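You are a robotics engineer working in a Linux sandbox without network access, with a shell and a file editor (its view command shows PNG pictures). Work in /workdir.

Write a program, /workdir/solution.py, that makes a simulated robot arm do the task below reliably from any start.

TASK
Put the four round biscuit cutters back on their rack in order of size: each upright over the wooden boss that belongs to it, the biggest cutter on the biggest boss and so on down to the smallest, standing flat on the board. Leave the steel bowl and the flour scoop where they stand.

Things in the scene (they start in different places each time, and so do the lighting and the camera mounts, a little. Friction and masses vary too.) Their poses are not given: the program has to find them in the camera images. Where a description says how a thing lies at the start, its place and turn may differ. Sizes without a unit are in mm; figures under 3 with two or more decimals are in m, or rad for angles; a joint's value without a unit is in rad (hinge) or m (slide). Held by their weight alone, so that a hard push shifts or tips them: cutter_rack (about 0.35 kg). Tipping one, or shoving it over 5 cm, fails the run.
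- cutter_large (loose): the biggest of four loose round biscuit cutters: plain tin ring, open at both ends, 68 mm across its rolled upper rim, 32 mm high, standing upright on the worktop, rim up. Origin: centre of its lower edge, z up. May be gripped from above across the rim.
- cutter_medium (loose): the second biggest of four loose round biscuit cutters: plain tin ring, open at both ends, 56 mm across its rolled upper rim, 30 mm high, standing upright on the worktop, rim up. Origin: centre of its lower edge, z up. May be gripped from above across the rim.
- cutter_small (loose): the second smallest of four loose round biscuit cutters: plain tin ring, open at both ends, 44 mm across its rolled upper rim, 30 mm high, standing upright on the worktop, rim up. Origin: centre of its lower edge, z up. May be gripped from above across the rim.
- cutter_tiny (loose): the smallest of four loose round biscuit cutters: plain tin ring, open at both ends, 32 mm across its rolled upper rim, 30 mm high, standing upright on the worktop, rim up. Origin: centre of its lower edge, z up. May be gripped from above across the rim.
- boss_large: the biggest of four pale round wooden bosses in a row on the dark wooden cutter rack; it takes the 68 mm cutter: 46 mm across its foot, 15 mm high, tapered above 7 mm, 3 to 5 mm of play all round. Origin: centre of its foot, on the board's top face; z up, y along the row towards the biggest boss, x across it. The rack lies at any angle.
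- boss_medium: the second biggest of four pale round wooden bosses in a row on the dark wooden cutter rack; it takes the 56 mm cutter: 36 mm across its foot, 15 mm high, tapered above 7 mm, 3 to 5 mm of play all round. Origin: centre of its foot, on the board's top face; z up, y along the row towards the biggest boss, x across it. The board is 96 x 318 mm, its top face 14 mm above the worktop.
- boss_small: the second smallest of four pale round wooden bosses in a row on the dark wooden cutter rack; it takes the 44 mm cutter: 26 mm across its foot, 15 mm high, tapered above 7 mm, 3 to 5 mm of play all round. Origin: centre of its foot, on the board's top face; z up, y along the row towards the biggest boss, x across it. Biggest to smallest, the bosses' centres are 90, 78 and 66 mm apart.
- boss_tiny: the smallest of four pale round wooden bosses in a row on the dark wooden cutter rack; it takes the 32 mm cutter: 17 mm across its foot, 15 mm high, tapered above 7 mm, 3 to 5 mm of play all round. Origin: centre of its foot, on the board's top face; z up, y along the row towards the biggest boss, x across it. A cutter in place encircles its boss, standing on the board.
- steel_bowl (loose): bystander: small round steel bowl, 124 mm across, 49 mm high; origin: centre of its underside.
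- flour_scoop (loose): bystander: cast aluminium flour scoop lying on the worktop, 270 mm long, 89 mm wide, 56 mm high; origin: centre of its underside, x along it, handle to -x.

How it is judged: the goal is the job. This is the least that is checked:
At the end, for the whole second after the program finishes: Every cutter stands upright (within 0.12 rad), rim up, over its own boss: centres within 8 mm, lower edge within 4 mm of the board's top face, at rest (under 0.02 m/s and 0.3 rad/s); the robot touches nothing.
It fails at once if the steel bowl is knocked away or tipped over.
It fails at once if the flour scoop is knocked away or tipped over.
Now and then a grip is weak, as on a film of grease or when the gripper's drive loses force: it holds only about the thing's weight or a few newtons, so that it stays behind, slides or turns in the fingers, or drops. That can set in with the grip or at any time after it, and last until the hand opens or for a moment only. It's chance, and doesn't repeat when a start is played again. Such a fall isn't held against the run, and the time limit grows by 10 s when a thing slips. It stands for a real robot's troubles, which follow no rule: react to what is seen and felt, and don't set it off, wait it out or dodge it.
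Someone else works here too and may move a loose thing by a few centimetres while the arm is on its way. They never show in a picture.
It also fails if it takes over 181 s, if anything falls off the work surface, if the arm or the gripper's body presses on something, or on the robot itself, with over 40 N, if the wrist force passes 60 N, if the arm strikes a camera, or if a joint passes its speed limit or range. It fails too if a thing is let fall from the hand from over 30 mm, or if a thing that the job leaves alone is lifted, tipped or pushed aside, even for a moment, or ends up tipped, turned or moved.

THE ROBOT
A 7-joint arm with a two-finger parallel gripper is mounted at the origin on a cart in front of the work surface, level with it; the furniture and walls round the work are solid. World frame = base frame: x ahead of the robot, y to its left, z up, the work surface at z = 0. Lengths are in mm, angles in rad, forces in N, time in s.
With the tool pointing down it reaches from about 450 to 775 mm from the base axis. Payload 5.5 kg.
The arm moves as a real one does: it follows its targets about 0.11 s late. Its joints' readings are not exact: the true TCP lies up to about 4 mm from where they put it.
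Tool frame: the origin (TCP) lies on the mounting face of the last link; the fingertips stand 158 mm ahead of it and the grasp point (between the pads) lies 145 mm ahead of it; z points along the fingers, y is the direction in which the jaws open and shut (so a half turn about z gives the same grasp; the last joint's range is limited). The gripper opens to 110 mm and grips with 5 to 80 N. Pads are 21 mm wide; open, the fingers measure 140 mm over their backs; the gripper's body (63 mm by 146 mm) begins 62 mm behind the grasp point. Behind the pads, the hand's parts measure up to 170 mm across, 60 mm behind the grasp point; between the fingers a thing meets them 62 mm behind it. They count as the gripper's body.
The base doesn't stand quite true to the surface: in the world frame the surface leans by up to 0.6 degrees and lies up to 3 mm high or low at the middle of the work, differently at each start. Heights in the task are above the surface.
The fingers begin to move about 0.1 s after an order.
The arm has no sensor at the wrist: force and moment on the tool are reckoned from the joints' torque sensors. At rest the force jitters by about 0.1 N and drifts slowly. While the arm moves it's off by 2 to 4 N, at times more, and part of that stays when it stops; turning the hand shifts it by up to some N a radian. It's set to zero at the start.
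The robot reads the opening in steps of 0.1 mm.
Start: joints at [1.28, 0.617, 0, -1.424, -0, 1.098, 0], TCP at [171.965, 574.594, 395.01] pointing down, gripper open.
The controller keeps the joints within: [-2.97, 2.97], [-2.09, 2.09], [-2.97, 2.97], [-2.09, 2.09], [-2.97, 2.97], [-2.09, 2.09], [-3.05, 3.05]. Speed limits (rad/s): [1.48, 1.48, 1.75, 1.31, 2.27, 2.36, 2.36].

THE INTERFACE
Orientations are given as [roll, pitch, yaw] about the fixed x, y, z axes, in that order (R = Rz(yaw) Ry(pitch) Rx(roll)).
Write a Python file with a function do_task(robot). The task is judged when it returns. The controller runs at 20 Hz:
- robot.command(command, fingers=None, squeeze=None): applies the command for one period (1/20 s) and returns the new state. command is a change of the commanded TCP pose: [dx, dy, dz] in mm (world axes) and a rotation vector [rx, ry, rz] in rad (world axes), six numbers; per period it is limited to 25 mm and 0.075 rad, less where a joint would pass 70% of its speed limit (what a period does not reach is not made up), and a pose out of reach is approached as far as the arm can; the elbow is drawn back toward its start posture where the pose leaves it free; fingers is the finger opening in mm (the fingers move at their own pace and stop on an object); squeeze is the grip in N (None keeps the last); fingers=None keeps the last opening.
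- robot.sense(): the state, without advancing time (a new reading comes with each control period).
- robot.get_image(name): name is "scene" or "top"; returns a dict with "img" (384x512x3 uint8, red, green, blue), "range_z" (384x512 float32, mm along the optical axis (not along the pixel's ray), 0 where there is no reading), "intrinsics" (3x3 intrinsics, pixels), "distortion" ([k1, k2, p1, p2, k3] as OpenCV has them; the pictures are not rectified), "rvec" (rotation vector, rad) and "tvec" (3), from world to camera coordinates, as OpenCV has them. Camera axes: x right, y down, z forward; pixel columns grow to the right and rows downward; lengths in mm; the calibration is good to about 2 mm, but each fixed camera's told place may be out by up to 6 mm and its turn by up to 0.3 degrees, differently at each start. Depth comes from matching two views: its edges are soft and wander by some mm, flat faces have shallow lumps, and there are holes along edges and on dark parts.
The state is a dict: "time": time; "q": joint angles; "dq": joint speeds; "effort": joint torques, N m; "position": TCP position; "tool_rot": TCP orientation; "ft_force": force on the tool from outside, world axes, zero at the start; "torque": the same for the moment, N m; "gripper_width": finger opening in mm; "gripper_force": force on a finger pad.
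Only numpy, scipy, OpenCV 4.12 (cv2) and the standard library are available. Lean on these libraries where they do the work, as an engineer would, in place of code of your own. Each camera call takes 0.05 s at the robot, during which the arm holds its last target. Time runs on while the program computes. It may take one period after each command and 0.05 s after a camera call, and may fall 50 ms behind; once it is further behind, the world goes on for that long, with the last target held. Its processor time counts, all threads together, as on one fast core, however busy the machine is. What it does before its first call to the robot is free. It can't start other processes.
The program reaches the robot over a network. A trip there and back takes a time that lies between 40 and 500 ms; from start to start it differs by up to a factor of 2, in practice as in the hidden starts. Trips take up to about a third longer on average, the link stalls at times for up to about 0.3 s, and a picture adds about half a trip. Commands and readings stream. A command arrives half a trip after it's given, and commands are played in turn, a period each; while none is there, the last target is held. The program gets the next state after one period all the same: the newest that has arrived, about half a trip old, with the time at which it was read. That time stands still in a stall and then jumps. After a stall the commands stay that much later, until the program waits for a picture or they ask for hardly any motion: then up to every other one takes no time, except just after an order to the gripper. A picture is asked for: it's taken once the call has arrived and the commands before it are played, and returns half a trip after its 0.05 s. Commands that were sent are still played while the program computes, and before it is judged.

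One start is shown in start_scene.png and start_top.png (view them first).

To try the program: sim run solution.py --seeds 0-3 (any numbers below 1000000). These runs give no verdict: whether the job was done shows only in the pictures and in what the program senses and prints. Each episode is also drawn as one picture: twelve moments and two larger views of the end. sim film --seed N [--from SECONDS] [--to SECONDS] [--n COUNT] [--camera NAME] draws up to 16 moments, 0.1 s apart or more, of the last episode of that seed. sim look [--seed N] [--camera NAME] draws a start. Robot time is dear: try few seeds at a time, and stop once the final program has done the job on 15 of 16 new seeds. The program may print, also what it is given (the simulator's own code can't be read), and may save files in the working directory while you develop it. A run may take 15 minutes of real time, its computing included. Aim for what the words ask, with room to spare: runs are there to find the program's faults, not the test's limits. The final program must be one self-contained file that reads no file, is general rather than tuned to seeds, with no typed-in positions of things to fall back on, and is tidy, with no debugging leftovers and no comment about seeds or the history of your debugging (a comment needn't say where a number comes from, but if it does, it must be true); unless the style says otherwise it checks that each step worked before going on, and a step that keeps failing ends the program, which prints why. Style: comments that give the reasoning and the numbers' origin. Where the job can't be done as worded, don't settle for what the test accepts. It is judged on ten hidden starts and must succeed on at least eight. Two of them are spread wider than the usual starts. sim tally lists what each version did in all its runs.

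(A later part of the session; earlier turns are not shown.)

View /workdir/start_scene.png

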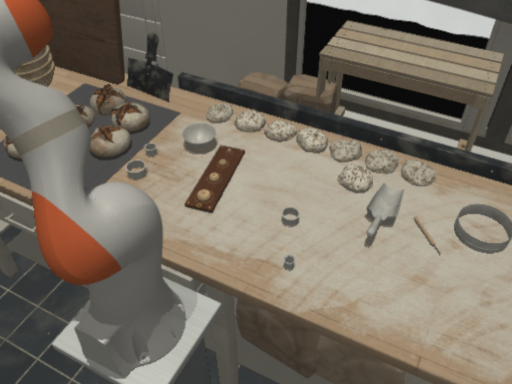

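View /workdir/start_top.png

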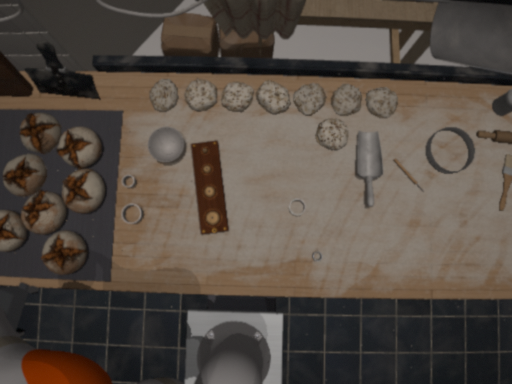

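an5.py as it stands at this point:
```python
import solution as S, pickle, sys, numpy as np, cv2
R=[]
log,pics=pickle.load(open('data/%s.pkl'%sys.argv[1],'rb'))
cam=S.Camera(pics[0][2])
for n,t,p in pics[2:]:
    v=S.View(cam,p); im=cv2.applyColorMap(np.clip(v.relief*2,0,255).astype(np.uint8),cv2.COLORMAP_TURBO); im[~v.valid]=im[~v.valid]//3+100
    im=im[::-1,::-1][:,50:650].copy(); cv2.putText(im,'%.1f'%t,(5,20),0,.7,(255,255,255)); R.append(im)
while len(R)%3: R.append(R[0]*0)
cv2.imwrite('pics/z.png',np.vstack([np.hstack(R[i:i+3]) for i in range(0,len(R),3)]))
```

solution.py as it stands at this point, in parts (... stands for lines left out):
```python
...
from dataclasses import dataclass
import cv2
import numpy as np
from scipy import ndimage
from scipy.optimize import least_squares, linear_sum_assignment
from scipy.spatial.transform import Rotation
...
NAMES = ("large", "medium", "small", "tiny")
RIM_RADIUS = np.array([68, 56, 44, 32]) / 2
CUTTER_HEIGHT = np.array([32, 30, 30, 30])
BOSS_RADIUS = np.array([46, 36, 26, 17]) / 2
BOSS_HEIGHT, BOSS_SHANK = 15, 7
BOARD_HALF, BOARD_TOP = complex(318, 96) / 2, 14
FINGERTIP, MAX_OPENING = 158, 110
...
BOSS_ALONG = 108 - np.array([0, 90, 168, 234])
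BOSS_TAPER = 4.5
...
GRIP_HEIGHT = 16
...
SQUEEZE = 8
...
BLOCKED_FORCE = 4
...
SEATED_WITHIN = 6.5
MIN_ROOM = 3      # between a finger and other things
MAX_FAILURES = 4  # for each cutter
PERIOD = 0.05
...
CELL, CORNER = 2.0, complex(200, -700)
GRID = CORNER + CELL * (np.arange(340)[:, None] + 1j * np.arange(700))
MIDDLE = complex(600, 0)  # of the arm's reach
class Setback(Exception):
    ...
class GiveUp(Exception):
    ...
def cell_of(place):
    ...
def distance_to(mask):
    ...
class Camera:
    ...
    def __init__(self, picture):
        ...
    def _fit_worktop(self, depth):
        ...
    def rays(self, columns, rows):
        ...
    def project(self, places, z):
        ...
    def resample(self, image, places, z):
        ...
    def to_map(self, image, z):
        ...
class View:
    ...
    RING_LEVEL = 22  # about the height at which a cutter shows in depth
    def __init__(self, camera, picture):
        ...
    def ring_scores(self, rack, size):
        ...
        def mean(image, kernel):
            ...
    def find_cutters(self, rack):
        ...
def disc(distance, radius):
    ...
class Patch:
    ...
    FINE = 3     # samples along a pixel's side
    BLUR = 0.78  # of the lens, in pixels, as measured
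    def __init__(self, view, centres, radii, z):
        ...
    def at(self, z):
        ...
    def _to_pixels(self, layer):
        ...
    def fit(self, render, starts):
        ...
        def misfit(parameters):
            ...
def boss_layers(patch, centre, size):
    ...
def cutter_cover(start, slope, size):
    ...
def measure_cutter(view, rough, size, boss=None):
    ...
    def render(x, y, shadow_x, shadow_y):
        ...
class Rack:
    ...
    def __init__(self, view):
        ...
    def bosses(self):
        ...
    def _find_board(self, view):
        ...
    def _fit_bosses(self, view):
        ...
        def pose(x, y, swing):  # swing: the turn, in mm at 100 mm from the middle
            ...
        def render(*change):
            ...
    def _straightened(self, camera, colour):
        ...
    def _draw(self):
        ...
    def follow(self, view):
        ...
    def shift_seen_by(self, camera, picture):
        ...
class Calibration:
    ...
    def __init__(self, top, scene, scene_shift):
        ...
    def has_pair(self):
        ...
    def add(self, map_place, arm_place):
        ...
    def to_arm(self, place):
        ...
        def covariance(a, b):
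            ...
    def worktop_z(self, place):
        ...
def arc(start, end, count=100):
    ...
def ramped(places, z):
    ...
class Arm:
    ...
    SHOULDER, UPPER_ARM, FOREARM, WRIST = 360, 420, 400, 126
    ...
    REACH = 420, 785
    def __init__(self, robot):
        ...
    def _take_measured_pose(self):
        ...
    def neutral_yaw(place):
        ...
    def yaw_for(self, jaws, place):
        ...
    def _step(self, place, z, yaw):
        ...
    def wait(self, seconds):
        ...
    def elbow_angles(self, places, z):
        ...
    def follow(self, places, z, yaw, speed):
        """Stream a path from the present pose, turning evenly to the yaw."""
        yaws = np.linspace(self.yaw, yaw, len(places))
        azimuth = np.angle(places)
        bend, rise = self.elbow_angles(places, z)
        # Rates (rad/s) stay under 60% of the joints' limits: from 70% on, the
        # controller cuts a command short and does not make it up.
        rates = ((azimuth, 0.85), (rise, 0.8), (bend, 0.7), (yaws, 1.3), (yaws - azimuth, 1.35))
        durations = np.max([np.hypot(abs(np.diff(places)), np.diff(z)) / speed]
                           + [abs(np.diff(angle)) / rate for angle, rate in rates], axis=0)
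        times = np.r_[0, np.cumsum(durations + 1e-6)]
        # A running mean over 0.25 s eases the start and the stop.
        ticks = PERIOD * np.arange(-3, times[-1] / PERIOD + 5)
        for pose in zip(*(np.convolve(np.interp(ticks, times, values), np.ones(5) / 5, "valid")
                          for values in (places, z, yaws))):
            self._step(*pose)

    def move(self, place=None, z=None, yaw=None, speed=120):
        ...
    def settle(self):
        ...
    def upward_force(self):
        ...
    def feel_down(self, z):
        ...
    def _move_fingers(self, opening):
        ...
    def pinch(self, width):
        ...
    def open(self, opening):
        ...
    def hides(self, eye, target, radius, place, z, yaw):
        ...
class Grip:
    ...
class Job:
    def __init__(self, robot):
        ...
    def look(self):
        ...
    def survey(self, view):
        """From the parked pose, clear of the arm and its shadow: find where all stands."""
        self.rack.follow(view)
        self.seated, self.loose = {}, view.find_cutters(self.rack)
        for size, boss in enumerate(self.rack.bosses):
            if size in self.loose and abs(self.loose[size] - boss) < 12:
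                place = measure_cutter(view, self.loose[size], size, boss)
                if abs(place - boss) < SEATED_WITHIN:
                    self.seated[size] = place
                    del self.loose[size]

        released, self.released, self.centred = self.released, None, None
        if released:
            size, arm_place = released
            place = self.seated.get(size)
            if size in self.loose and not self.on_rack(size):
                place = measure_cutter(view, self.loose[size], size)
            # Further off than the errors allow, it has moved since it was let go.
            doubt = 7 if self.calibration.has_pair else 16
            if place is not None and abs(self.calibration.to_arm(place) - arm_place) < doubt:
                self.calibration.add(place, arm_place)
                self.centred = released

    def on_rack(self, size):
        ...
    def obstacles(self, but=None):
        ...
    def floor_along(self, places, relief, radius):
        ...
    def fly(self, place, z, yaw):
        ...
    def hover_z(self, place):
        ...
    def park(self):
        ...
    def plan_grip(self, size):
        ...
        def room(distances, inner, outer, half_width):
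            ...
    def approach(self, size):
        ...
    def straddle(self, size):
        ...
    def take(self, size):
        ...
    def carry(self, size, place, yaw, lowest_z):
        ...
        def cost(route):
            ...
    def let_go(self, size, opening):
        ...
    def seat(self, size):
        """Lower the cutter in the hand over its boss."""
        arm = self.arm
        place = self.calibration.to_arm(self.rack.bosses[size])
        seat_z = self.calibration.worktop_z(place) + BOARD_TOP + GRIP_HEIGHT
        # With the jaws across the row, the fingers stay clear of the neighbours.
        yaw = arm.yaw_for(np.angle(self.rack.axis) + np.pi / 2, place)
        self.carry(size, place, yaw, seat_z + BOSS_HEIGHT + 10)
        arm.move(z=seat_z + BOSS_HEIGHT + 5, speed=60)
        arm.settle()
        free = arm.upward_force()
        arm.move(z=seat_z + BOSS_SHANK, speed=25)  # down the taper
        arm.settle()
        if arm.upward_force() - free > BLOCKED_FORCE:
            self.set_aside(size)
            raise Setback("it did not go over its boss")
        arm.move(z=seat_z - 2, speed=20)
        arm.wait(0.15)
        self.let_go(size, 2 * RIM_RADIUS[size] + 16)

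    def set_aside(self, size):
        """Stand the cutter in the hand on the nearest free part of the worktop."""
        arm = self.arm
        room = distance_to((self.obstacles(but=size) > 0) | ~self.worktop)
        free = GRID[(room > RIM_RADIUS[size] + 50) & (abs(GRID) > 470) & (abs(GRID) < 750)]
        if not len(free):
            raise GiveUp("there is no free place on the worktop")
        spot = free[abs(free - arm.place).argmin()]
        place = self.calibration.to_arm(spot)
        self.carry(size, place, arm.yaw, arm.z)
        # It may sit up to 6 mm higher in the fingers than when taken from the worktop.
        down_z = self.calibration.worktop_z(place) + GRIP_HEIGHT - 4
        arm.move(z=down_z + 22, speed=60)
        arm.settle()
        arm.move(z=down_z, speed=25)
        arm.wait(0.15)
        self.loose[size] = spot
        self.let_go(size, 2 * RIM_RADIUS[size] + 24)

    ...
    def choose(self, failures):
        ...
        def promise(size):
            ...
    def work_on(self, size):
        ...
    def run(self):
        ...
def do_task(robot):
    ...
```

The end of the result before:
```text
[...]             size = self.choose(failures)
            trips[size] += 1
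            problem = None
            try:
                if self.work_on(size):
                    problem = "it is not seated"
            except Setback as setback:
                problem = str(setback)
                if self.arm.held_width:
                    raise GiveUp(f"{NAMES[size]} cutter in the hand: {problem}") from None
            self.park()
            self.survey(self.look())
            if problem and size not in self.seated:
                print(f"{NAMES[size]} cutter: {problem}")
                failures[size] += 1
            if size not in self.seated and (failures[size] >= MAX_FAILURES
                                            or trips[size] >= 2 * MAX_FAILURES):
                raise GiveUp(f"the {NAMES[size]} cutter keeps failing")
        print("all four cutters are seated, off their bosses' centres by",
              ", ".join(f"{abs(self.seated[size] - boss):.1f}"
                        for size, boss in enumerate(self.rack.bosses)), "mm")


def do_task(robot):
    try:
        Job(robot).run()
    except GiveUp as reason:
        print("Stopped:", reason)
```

```bash
cd /workdir; python3 - <<'E'
s=open('solution.py').read()
def rep(a,b):
    global s
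    assert s.count(a)==1,(s.count(a),a); s=s.replace(a,b)
rep("# It may sit up to 6 mm higher in the fingers than when taken from the worktop.","# It may sit higher in the fingers than usual, so go a little lower.")
rep("Rates (rad/s) stay under 60% of the joints' limits","The rates (rad/s) are about 60% of the joints' limits")
rep('''        arm.move(z=seat_z - 2, speed=20)
''','''        arm.move(z=seat_z - 2, speed=20)  # 2 mm for the doubt in the board's height
''')
open('solution.py','w').write(s)
E
mk(){ (cat solution.py dbg_tail.py; echo "INJ=$2"; cat inj.py) > $1; }
mk ia.py "{}; Arm.REACH=(450,650)"
cat >> ia.py <<'E'
_seat=Job.seat
def _seat2(s,size):
    if size==2 and _once('perch'):
        a=s.arm; p=s.calibration.to_arm(s.rack.bosses[size]+22j*s.rack.axis); z=s.calibration.worktop_z(p)+BOARD_TOP+GRIP_HEIGHT+17
        s.carry(size,p,a.yaw_for(np.angle(s.rack.axis)+np.pi/2,p),z); a.move(z=z,speed=40); a.settle(); a.open(70); print('INJECT perch'); return
    _seat(s,size)
Job.seat=_seat2
E
sim run ia.py --seeds 7 | cut -c1-220
```

```text
seed 7: ran (176.38 s, 6.95 s of it while the program computed)
  peaks (forces smoothed over 0.04 s; joint_speed as a share of its limit): {'wrist_N': 17.6, 'joint_speed': 0.55}
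  printed:
       1.5 survey rack (579.2,120.7) -0.152 seated {} loose {0: '(322.0,282.0)', 1: '(576.0,342.0)', 2: '(486.0,-388.0)', 3: '(574.0,-226.0)'} off [] guess (-2.1,-0.7)[0.0065 0.008  2.118 ]
       4.1 approach 0 (322.0,282.0) [130.  40.] open 108 inplace True
       8.7 pinch 67.0
      12.6 pinch 66.8
      13.7 let_go fzmax 1.4
      17.4 survey rack (579.2,120.7) -0.152 seated {} loose {0: '(322.0,286.0)', 1: '(576.0,342.0)', 2: '(488.0,-388.0)', 3: '(576.0,-226.0)'} off ['(1.8,-0.1)']
      20.0 approach 0 (322.0,286.0) [130.] open 94 inplace True
      24.4 pinch 67.0
      28.7 upward_force 0.9
      30.0 upward_force 0.9
      31.5 let_go fzmax 16.3
      35.2 survey rack (579.2,120.7) -0.153 seated {0: '(-3.3,2.1)'} loose {1: '(576.0,342.0)', 2: '(488.0,-390.0)', 3: '(576.0,-228.0)'} off ['(4.9,-2.2)']
      37.9 approach 1 (576.0,342.0) [120.  30.] open 82 inplace True
      44.0 pinch 55.4
      47.2 pinch 54.7
      50.3 upward_force 1.3
      51.6 upward_force 0.5
      53.1 let_go fzmax 10.1
      57.0 survey rack (579.2,120.7) -0.152 seated {0: '(-3.2,1.6)', 1: '(1.2,-0.3)'} loose {2: '(488.0,-390.0)', 3: '(574.0,-226.0)'} off ['(2.9,-1.4)']
      62.0 approach 2 (488.0,-390.0) [ 50. 140.] open 70 inplace True
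      66.5 pinch 42.9
      69.8 pinch 42.8
    INJECT perch
      78.6 survey rack (579.2,120.6) -0.152 seated {0: '(-3.0,2.2)', 1: '(1.3,-0.3)'} loose {2: '(524.0,160.0)', 3: '(574.0,-226.0)'} off ['(2.9,-1.4)']
    small cutter: it is not seated
      82.9 approach 3 (574.0,-224.0) [ 70. 160.] open 58 inplace True
      87.5 pinch 30.5
      90.8 pinch 30.5
      95.9 survey rack (579.2,120.6) -0.152 seated {0: '(-3.1,2.2)', 1: '(1.3,-0.3)'} loose {2: '(524.0,158.0)', 3: '(574.0,-220.0)'} off ['(2.9,-1.4)']
    tiny cutter: it slipped out of the fingers
     100.1 approach 3 (574.0,-220.0) [ 70. 160.] open 58 inplace True
     104.7 pinch 29.5
     108.0 pinch 29.5
     112.2 upward_force 0.7
     113.5 upward_force -0.4
     115.0 let_go fzmax 18.9
     118.5 survey rack (579.2,120.6) -0.152 seated {0: '(-3.1,2.3)', 1: '(1.2,-0.2)', 3: '(-0.5,0.1)'} loose {2: '(524.0,156.0)'} off ['(3.2,-1.0)']
     121.2 approach 2 (524.0,158.0) [150.  20.] open 62 inplace False
     130.8 pinch 44.6
     142.7 pinch 44.4
     146.9 let_go fzmax 1.5
     150.3 survey rack (579.2,120.7) -0.153 seated {0: '(-3.0,2.2)', 1: '(1.3,0.4)', 3: '(-0.3,-0.4)'} loose {2: '(536.0,236.0)'} off ['(3.2,-1.0)']
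     152.8 approach 2 (536.0,236.0) [130.  30.] open 70 inplace False
     157.4 pinch 42.9
     164.7 pinch 42.9
     168.1 upward_force 1.4
     169.4 upward_force 0.9
     171.1 let_go fzmax 18.0
     174.8 survey rack (579.2,120.7) -0.152 seated {0: '(-3.3,2.1)', 1: '(1.2,-0.4)', 2: '(1.2,-0.2)', 3: '(-0.7,-0.2)'} loose {} off ['(2.1,-1.0)']
    all four cutters are seated, off their bosses' centres by 3.9, 1.3, 1.3, 0.7 mm
    saved r_824_5340
seed 7 drawn, picture: /workdir/pics/film_20_7.png
1 run
```

```bash
cd /workdir; sim run solution.py --seeds 100-107 | cut -c1-220
```

```text
seed 100: ran (117.62 s, 3.89 s of it while the program computed)
  peaks (forces smoothed over 0.04 s; joint_speed as a share of its limit): {'wrist_N': 15.21, 'joint_speed': 0.51}
  printed:
    all four cutters are seated, off their bosses' centres by 2.1, 0.4, 0.1, 1.2 mm
seed 101: ran (103.49 s, 4.13 s of it while the program computed)
  peaks (forces smoothed over 0.04 s; joint_speed as a share of its limit): {'wrist_N': 16.11, 'joint_speed': 0.55}
  printed:
    all four cutters are seated, off their bosses' centres by 1.3, 1.1, 1.1, 2.5 mm
seed 102: ran (110.21 s, 4.03 s of it while the program computed)
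  peaks (forces smoothed over 0.04 s; joint_speed as a share of its limit): {'wrist_N': 15.84, 'joint_speed': 0.52}; upsets: ['cutter_large was moved 26 mm at 3.7 s']
  printed:
    the large cutter has been moved
    all four cutters are seated, off their bosses' centres by 1.2, 0.7, 0.5, 2.3 mm
seed 103: ran (109.23 s, 3.99 s of it while the program computed)
  peaks (forces smoothed over 0.04 s; joint_speed as a share of its limit): {'wrist_N': 18.03, 'joint_speed': 0.55}; upsets: ['cutter_large was moved 18 mm at 3.4 s']
  printed:
    the large cutter has been moved
    all four cutters are seated, off their bosses' centres by 2.2, 0.9, 0.5, 1.7 mm
seed 104: ran (132.4 s, 4.56 s of it while the program computed)
  peaks (forces smoothed over 0.04 s; joint_speed as a share of its limit): {'wrist_N': 17.99, 'joint_speed': 0.56}
  printed:
    large cutter: it did not go over its boss
    all four cutters are seated, off their bosses' centres by 0.4, 0.6, 0.3, 0.4 mm
seed 105: ran (119.87 s, 4.03 s of it while the program computed)
  peaks (forces smoothed over 0.04 s; joint_speed as a share of its limit): {'wrist_N': 17.61, 'joint_speed': 0.54}; upsets: ['cutter_large was moved 29 mm at 2.7 s']
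  printed:
    the large cutter has been moved
    all four cutters are seated, off their bosses' centres by 0.3, 1.0, 1.1, 1.2 mm
seed 106: ran (116.75 s, 4.19 s of it while the program computed)
  peaks (forces smoothed over 0.04 s; joint_speed as a share of its limit): {'wrist_N': 19.0, 'joint_speed': 0.5}
  printed:
    all four cutters are seated, off their bosses' centres by 2.0, 1.8, 0.4, 1.3 mm
seed 107: ran (105.83 s, 4.22 s of it while the program computed)
  peaks (forces smoothed over 0.04 s; joint_speed as a share of its limit): {'wrist_N': 16.54, 'joint_speed': 0.57}
  printed:
    all four cutters are seated, off their bosses' centres by 1.3, 0.2, 0.8, 1.5 mm
seed 100 drawn, picture: /workdir/pics/film_28_100.png
seed 101 drawn, picture: /workdir/pics/film_28_101.png
seed 102 drawn, picture: /workdir/pics/film_28_102.png
seed 103 drawn, picture: /workdir/pics/film_28_103.png
seed 104 drawn, picture: /workdir/pics/film_28_104.png
seed 105 drawn, picture: /workdir/pics/film_28_105.png
seed 106 drawn, picture: /workdir/pics/film_28_106.png
seed 107 drawn, picture: /workdir/pics/film_28_107.png
8 run
```

```bash
cd /workdir; sim film --seed 104 --from 20 --to 50 --n 16; sim run solution.py --seeds 108-115 | cut -c1-220
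```

View /workdir/pics/film_28_104.png

```text
picture: /workdir/pics/part_1_104.png
seed 108: ran (124.38 s, 4.1 s of it while the program computed)
  peaks (forces smoothed over 0.04 s; joint_speed as a share of its limit): {'wrist_N': 15.86, 'joint_speed': 0.55}; upsets: ['cutter_large was moved 27 mm at 4.2 s']
  printed:
    the large cutter has been moved
    all four cutters are seated, off their bosses' centres by 0.9, 0.3, 1.6, 0.7 mm
seed 109: ran (131.09 s, 5.16 s of it while the program computed)
  peaks (forces smoothed over 0.04 s; joint_speed as a share of its limit): {'wrist_N': 17.18, 'joint_speed': 0.53}
  printed:
    small cutter: it slipped out of the fingers
    all four cutters are seated, off their bosses' centres by 1.3, 0.8, 0.5, 1.7 mm
seed 110: ran (130.42 s, 5.29 s of it while the program computed)
  peaks (forces smoothed over 0.04 s; joint_speed as a share of its limit): {'wrist_N': 16.94, 'joint_speed': 0.56}
  printed:
    medium cutter: it slipped out of the fingers
    all four cutters are seated, off their bosses' centres by 1.7, 1.4, 1.0, 2.0 mm
seed 111: ran (107.81 s, 4.76 s of it while the program computed)
  peaks (forces smoothed over 0.04 s; joint_speed as a share of its limit): {'wrist_N': 15.6, 'joint_speed': 0.53}
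  printed:
    all four cutters are seated, off their bosses' centres by 0.8, 0.4, 1.0, 1.1 mm
seed 112: ran (113.14 s, 3.87 s of it while the program computed)
  peaks (forces smoothed over 0.04 s; joint_speed as a share of its limit): {'wrist_N': 17.73, 'joint_speed': 0.51}
  printed:
    all four cutters are seated, off their bosses' centres by 0.3, 0.1, 1.1, 1.6 mm
seed 113: ran (106.55 s, 3.84 s of it while the program computed)
  peaks (forces smoothed over 0.04 s; joint_speed as a share of its limit): {'wrist_N': 16.82, 'joint_speed': 0.5}
  printed:
    all four cutters are seated, off their bosses' centres by 1.5, 0.7, 0.5, 0.8 mm
seed 114: ran (110.82 s, 4.09 s of it while the program computed)
  peaks (forces smoothed over 0.04 s; joint_speed as a share of its limit): {'wrist_N': 15.12, 'joint_speed': 0.58}
  printed:
    all four cutters are seated, off their bosses' centres by 2.1, 1.0, 0.9, 2.7 mm
seed 115: ran (116.15 s, 4.56 s of it while the program computed)
  peaks (forces smoothed over 0.04 s; joint_speed as a share of its limit): {'wrist_N': 16.71, 'joint_speed': 0.54}
  printed:
    all four cutters are seated, off their bosses' centres by 1.1, 0.4, 1.1, 1.5 mm
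seed 108 drawn, picture: /workdir/pics/film_36_108.png
seed 109 drawn, picture: /workdir/pics/film_36_109.png
seed 110 drawn, picture: /workdir/pics/film_36_110.png
seed 111 drawn, picture: /workdir/pics/film_36_111.png
seed 112 drawn, picture: /workdir/pics/film_36_112.png
seed 113 drawn, picture: /workdir/pics/film_36_113.png
seed 114 drawn, picture: /workdir/pics/film_36_114.png
seed 115 drawn, picture: /workdir/pics/film_36_115.png
8 run
```

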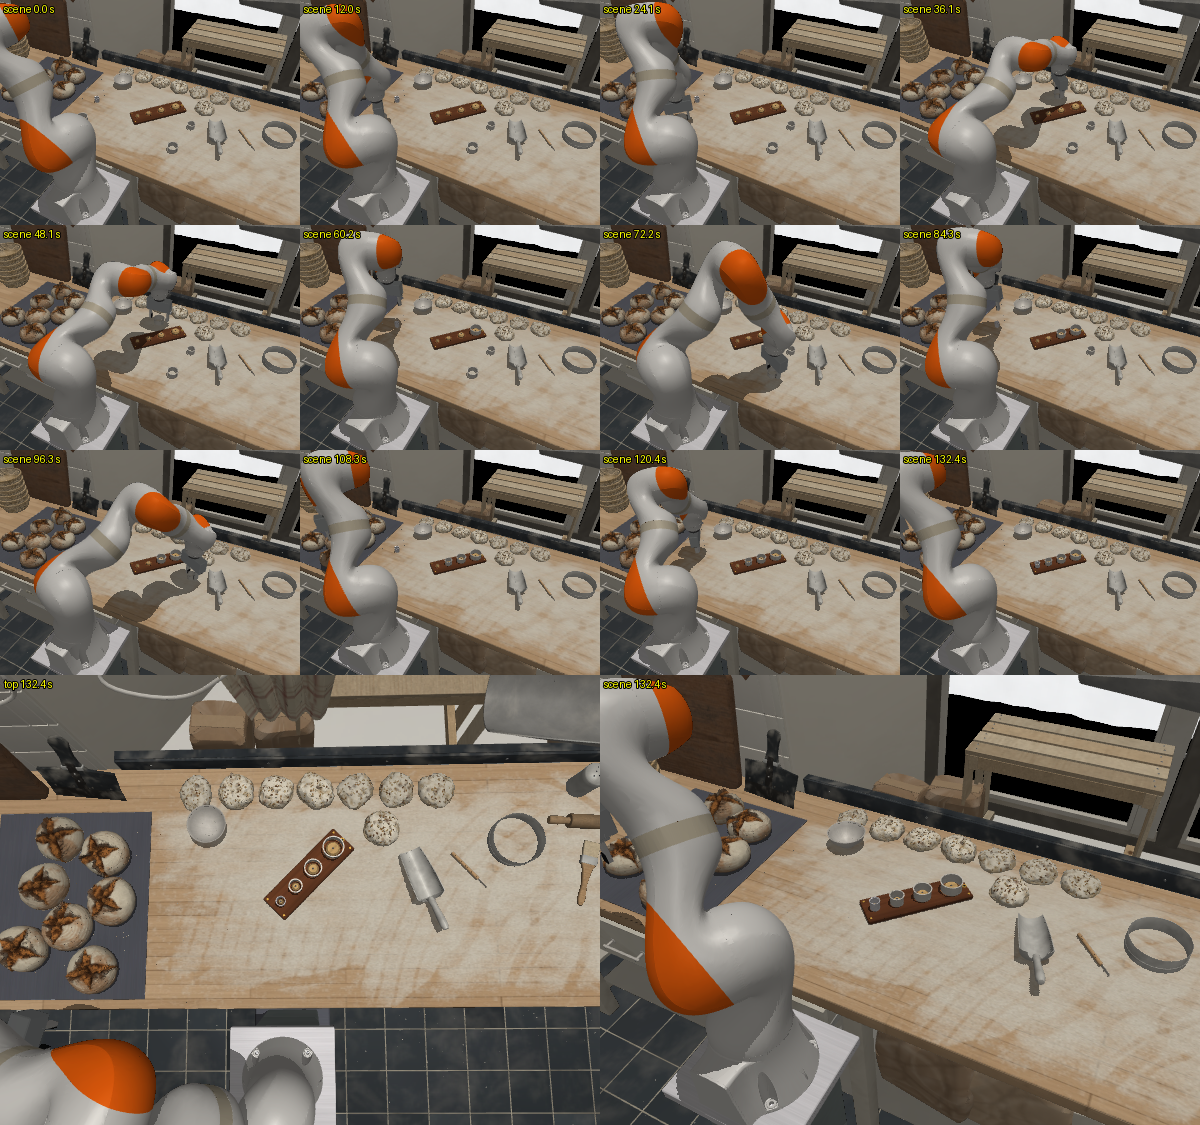

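```bash
cd /workdir; python3 - <<'E'
import cv2,glob,numpy as np
T=[]
for s in range(100,116):
    im=cv2.imread(glob.glob('pics/film_*_%d.png'%s)[0]); c=cv2.resize(im[795:1005,790:1090],None,fx=1.6,fy=1.6,interpolation=cv2.INTER_CUBIC)
    cv2.putText(c,str(s),(5,25),0,.8,(0,255,255),2); T.append(c)
cv2.imwrite('pics/z.png',np.vstack([np.hstack(T[i:i+4]) for i in range(0,16,4)]))
E
sim film --seed 104 --from 29 --to 36 --n 12; sim tally | tail -8; grep -n -i "seed\|debug" solution.py; python3 -m pyflakes solution.py 2>/dev/null
```

View /workdir/pics/z.png

View /workdir/pics/part_1_104.png

```text
picture: /workdir/pics/part_2_104.png
version 5, dbg.py: 6 runs, on seeds 2-7; peak wrist force 18 N, highest fall 0 mm, largest shift of a thing to be left alone 0 mm
version 6, ia.py: 1 runs, on seeds 2; peak wrist force 18 N, highest fall 0 mm, largest shift of a thing to be left alone 0 mm
version 7, ib.py: 1 runs, on seeds 3; peak wrist force 16 N, highest fall 0 mm, largest shift of a thing to be left alone 0 mm
version 8, ic.py: 1 runs, on seeds 7; peak wrist force 17 N, highest fall 11 mm, largest shift of a thing to be left alone 0 mm
version 9, ia.py: 1 runs, on seeds 4; peak wrist force 28 N, highest fall 11 mm, largest shift of a thing to be left alone 0 mm
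version 10, ib.py: 1 runs, on seeds 6; peak wrist force 17 N, highest fall 34 mm, largest shift of a thing to be left alone 0 mm
version 11, ia.py: 1 runs, on seeds 7; peak wrist force 18 N, highest fall 1 mm, largest shift of a thing to be left alone 0 mm
version 12, solution.py as it stands: 16 runs, on seeds 100-115; peak wrist force 19 N, highest fall 0 mm, largest shift of a thing to be left alone 0 mm
```

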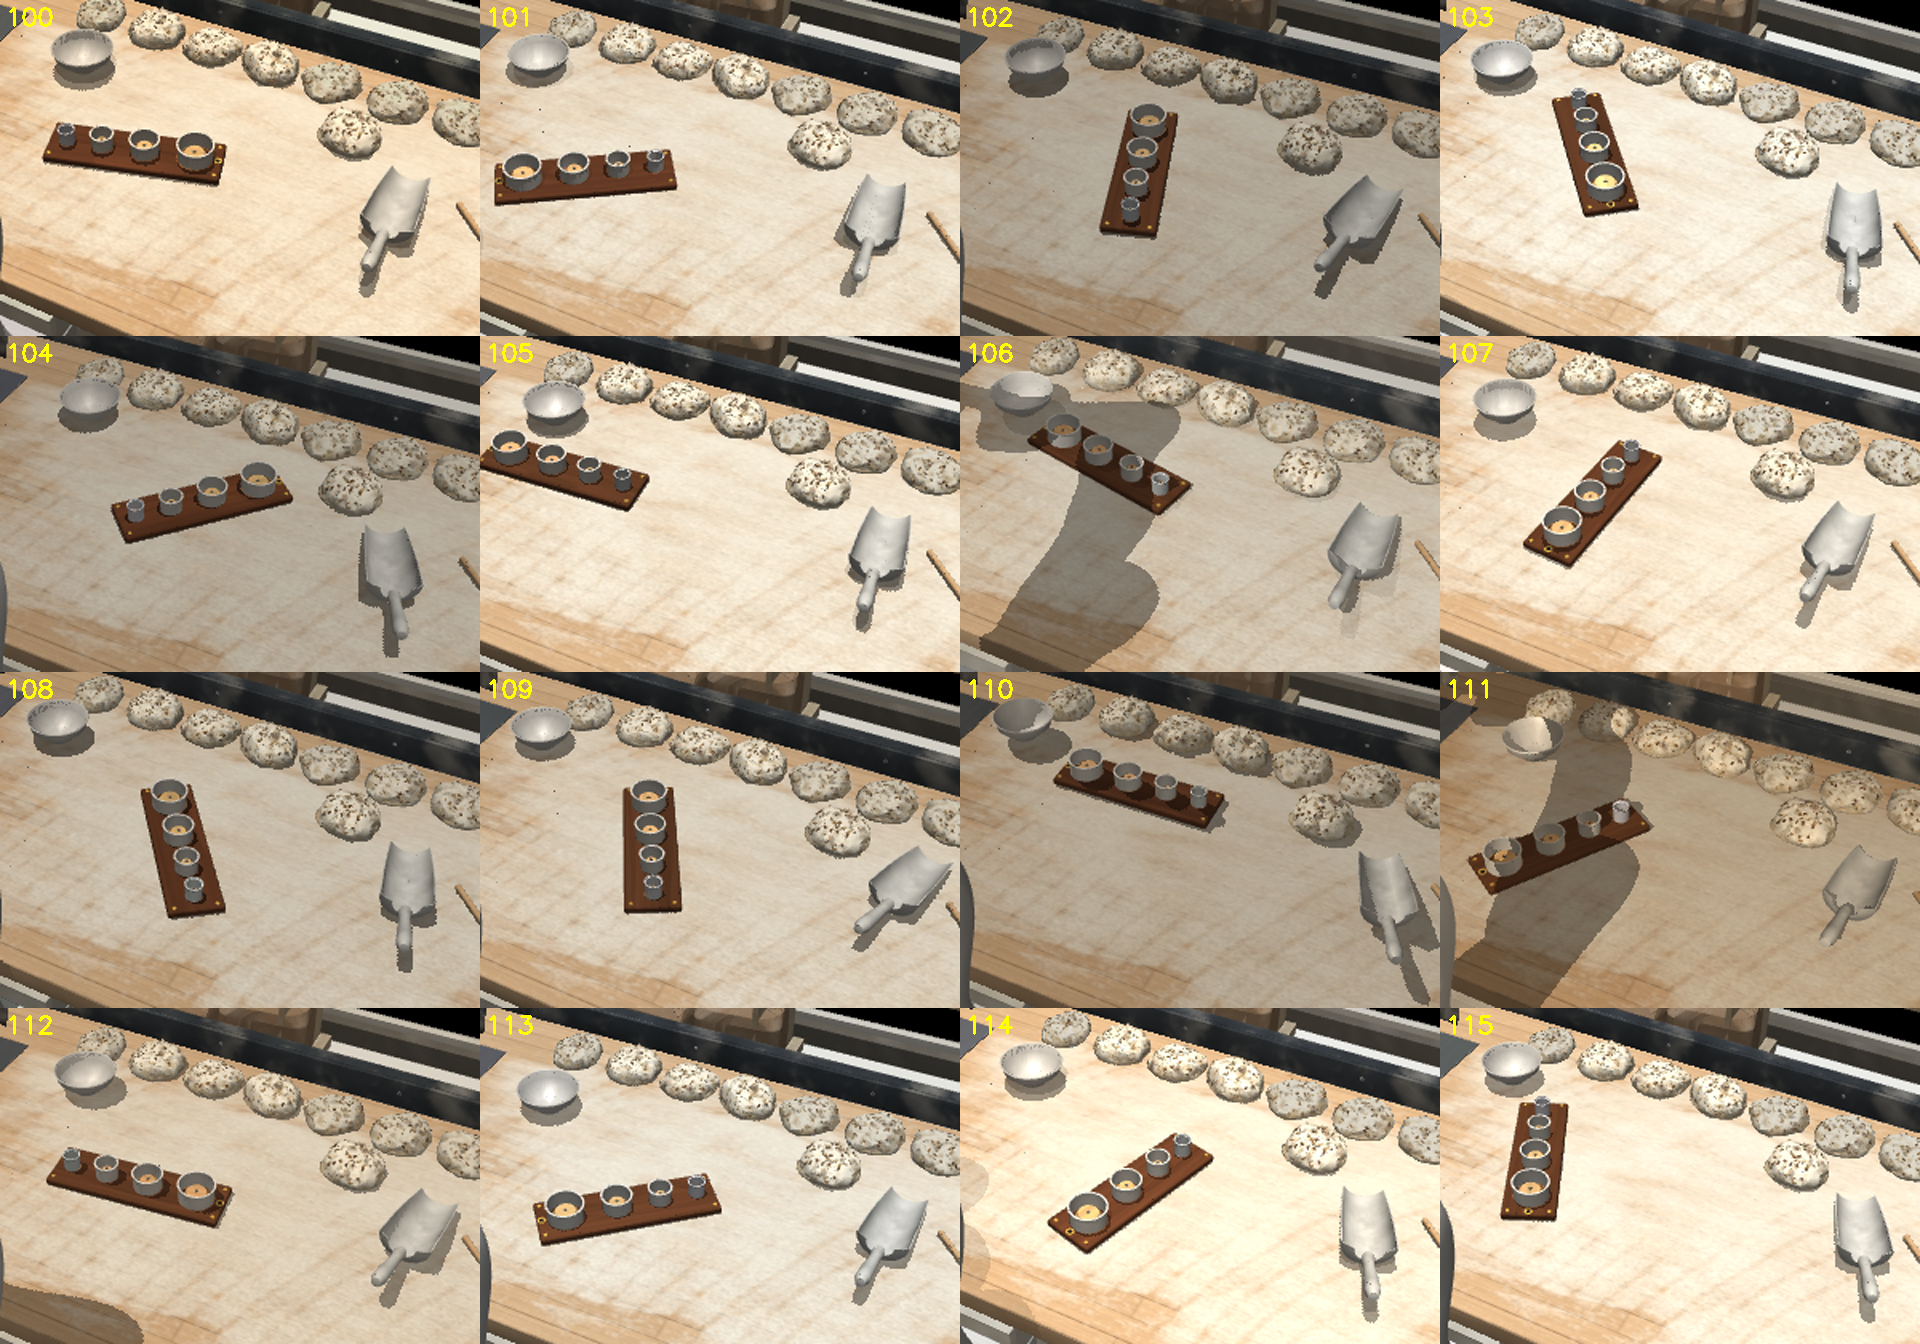

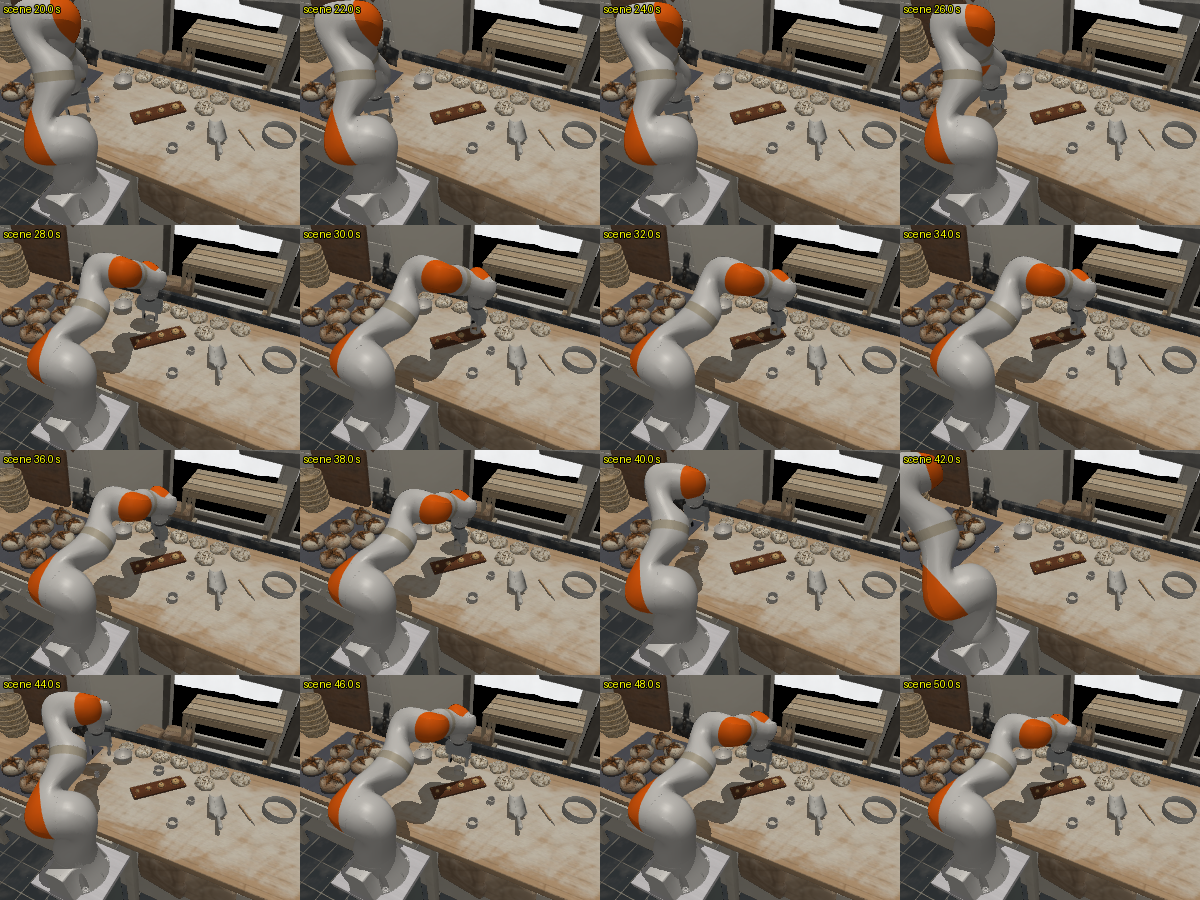

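```bash
cd /workdir; cp solution.py /tmp/validated.py; sed -i 's/From the parked pose, clear of the arm and its shadow: find where all stands\./Find where everything stands, in a view taken with the arm parked./' solution.py; diff /tmp/validated.py solution.py; python3 -c "import solution" && rm -f dbg.py ia.py ib.py ic.py v1.py exp1.py && echo ok
```

```text
672c672
<         """From the parked pose, clear of the arm and its shadow: find where all stands."""
---
>         """Find where everything stands, in a view taken with the arm parked."""
ok
```

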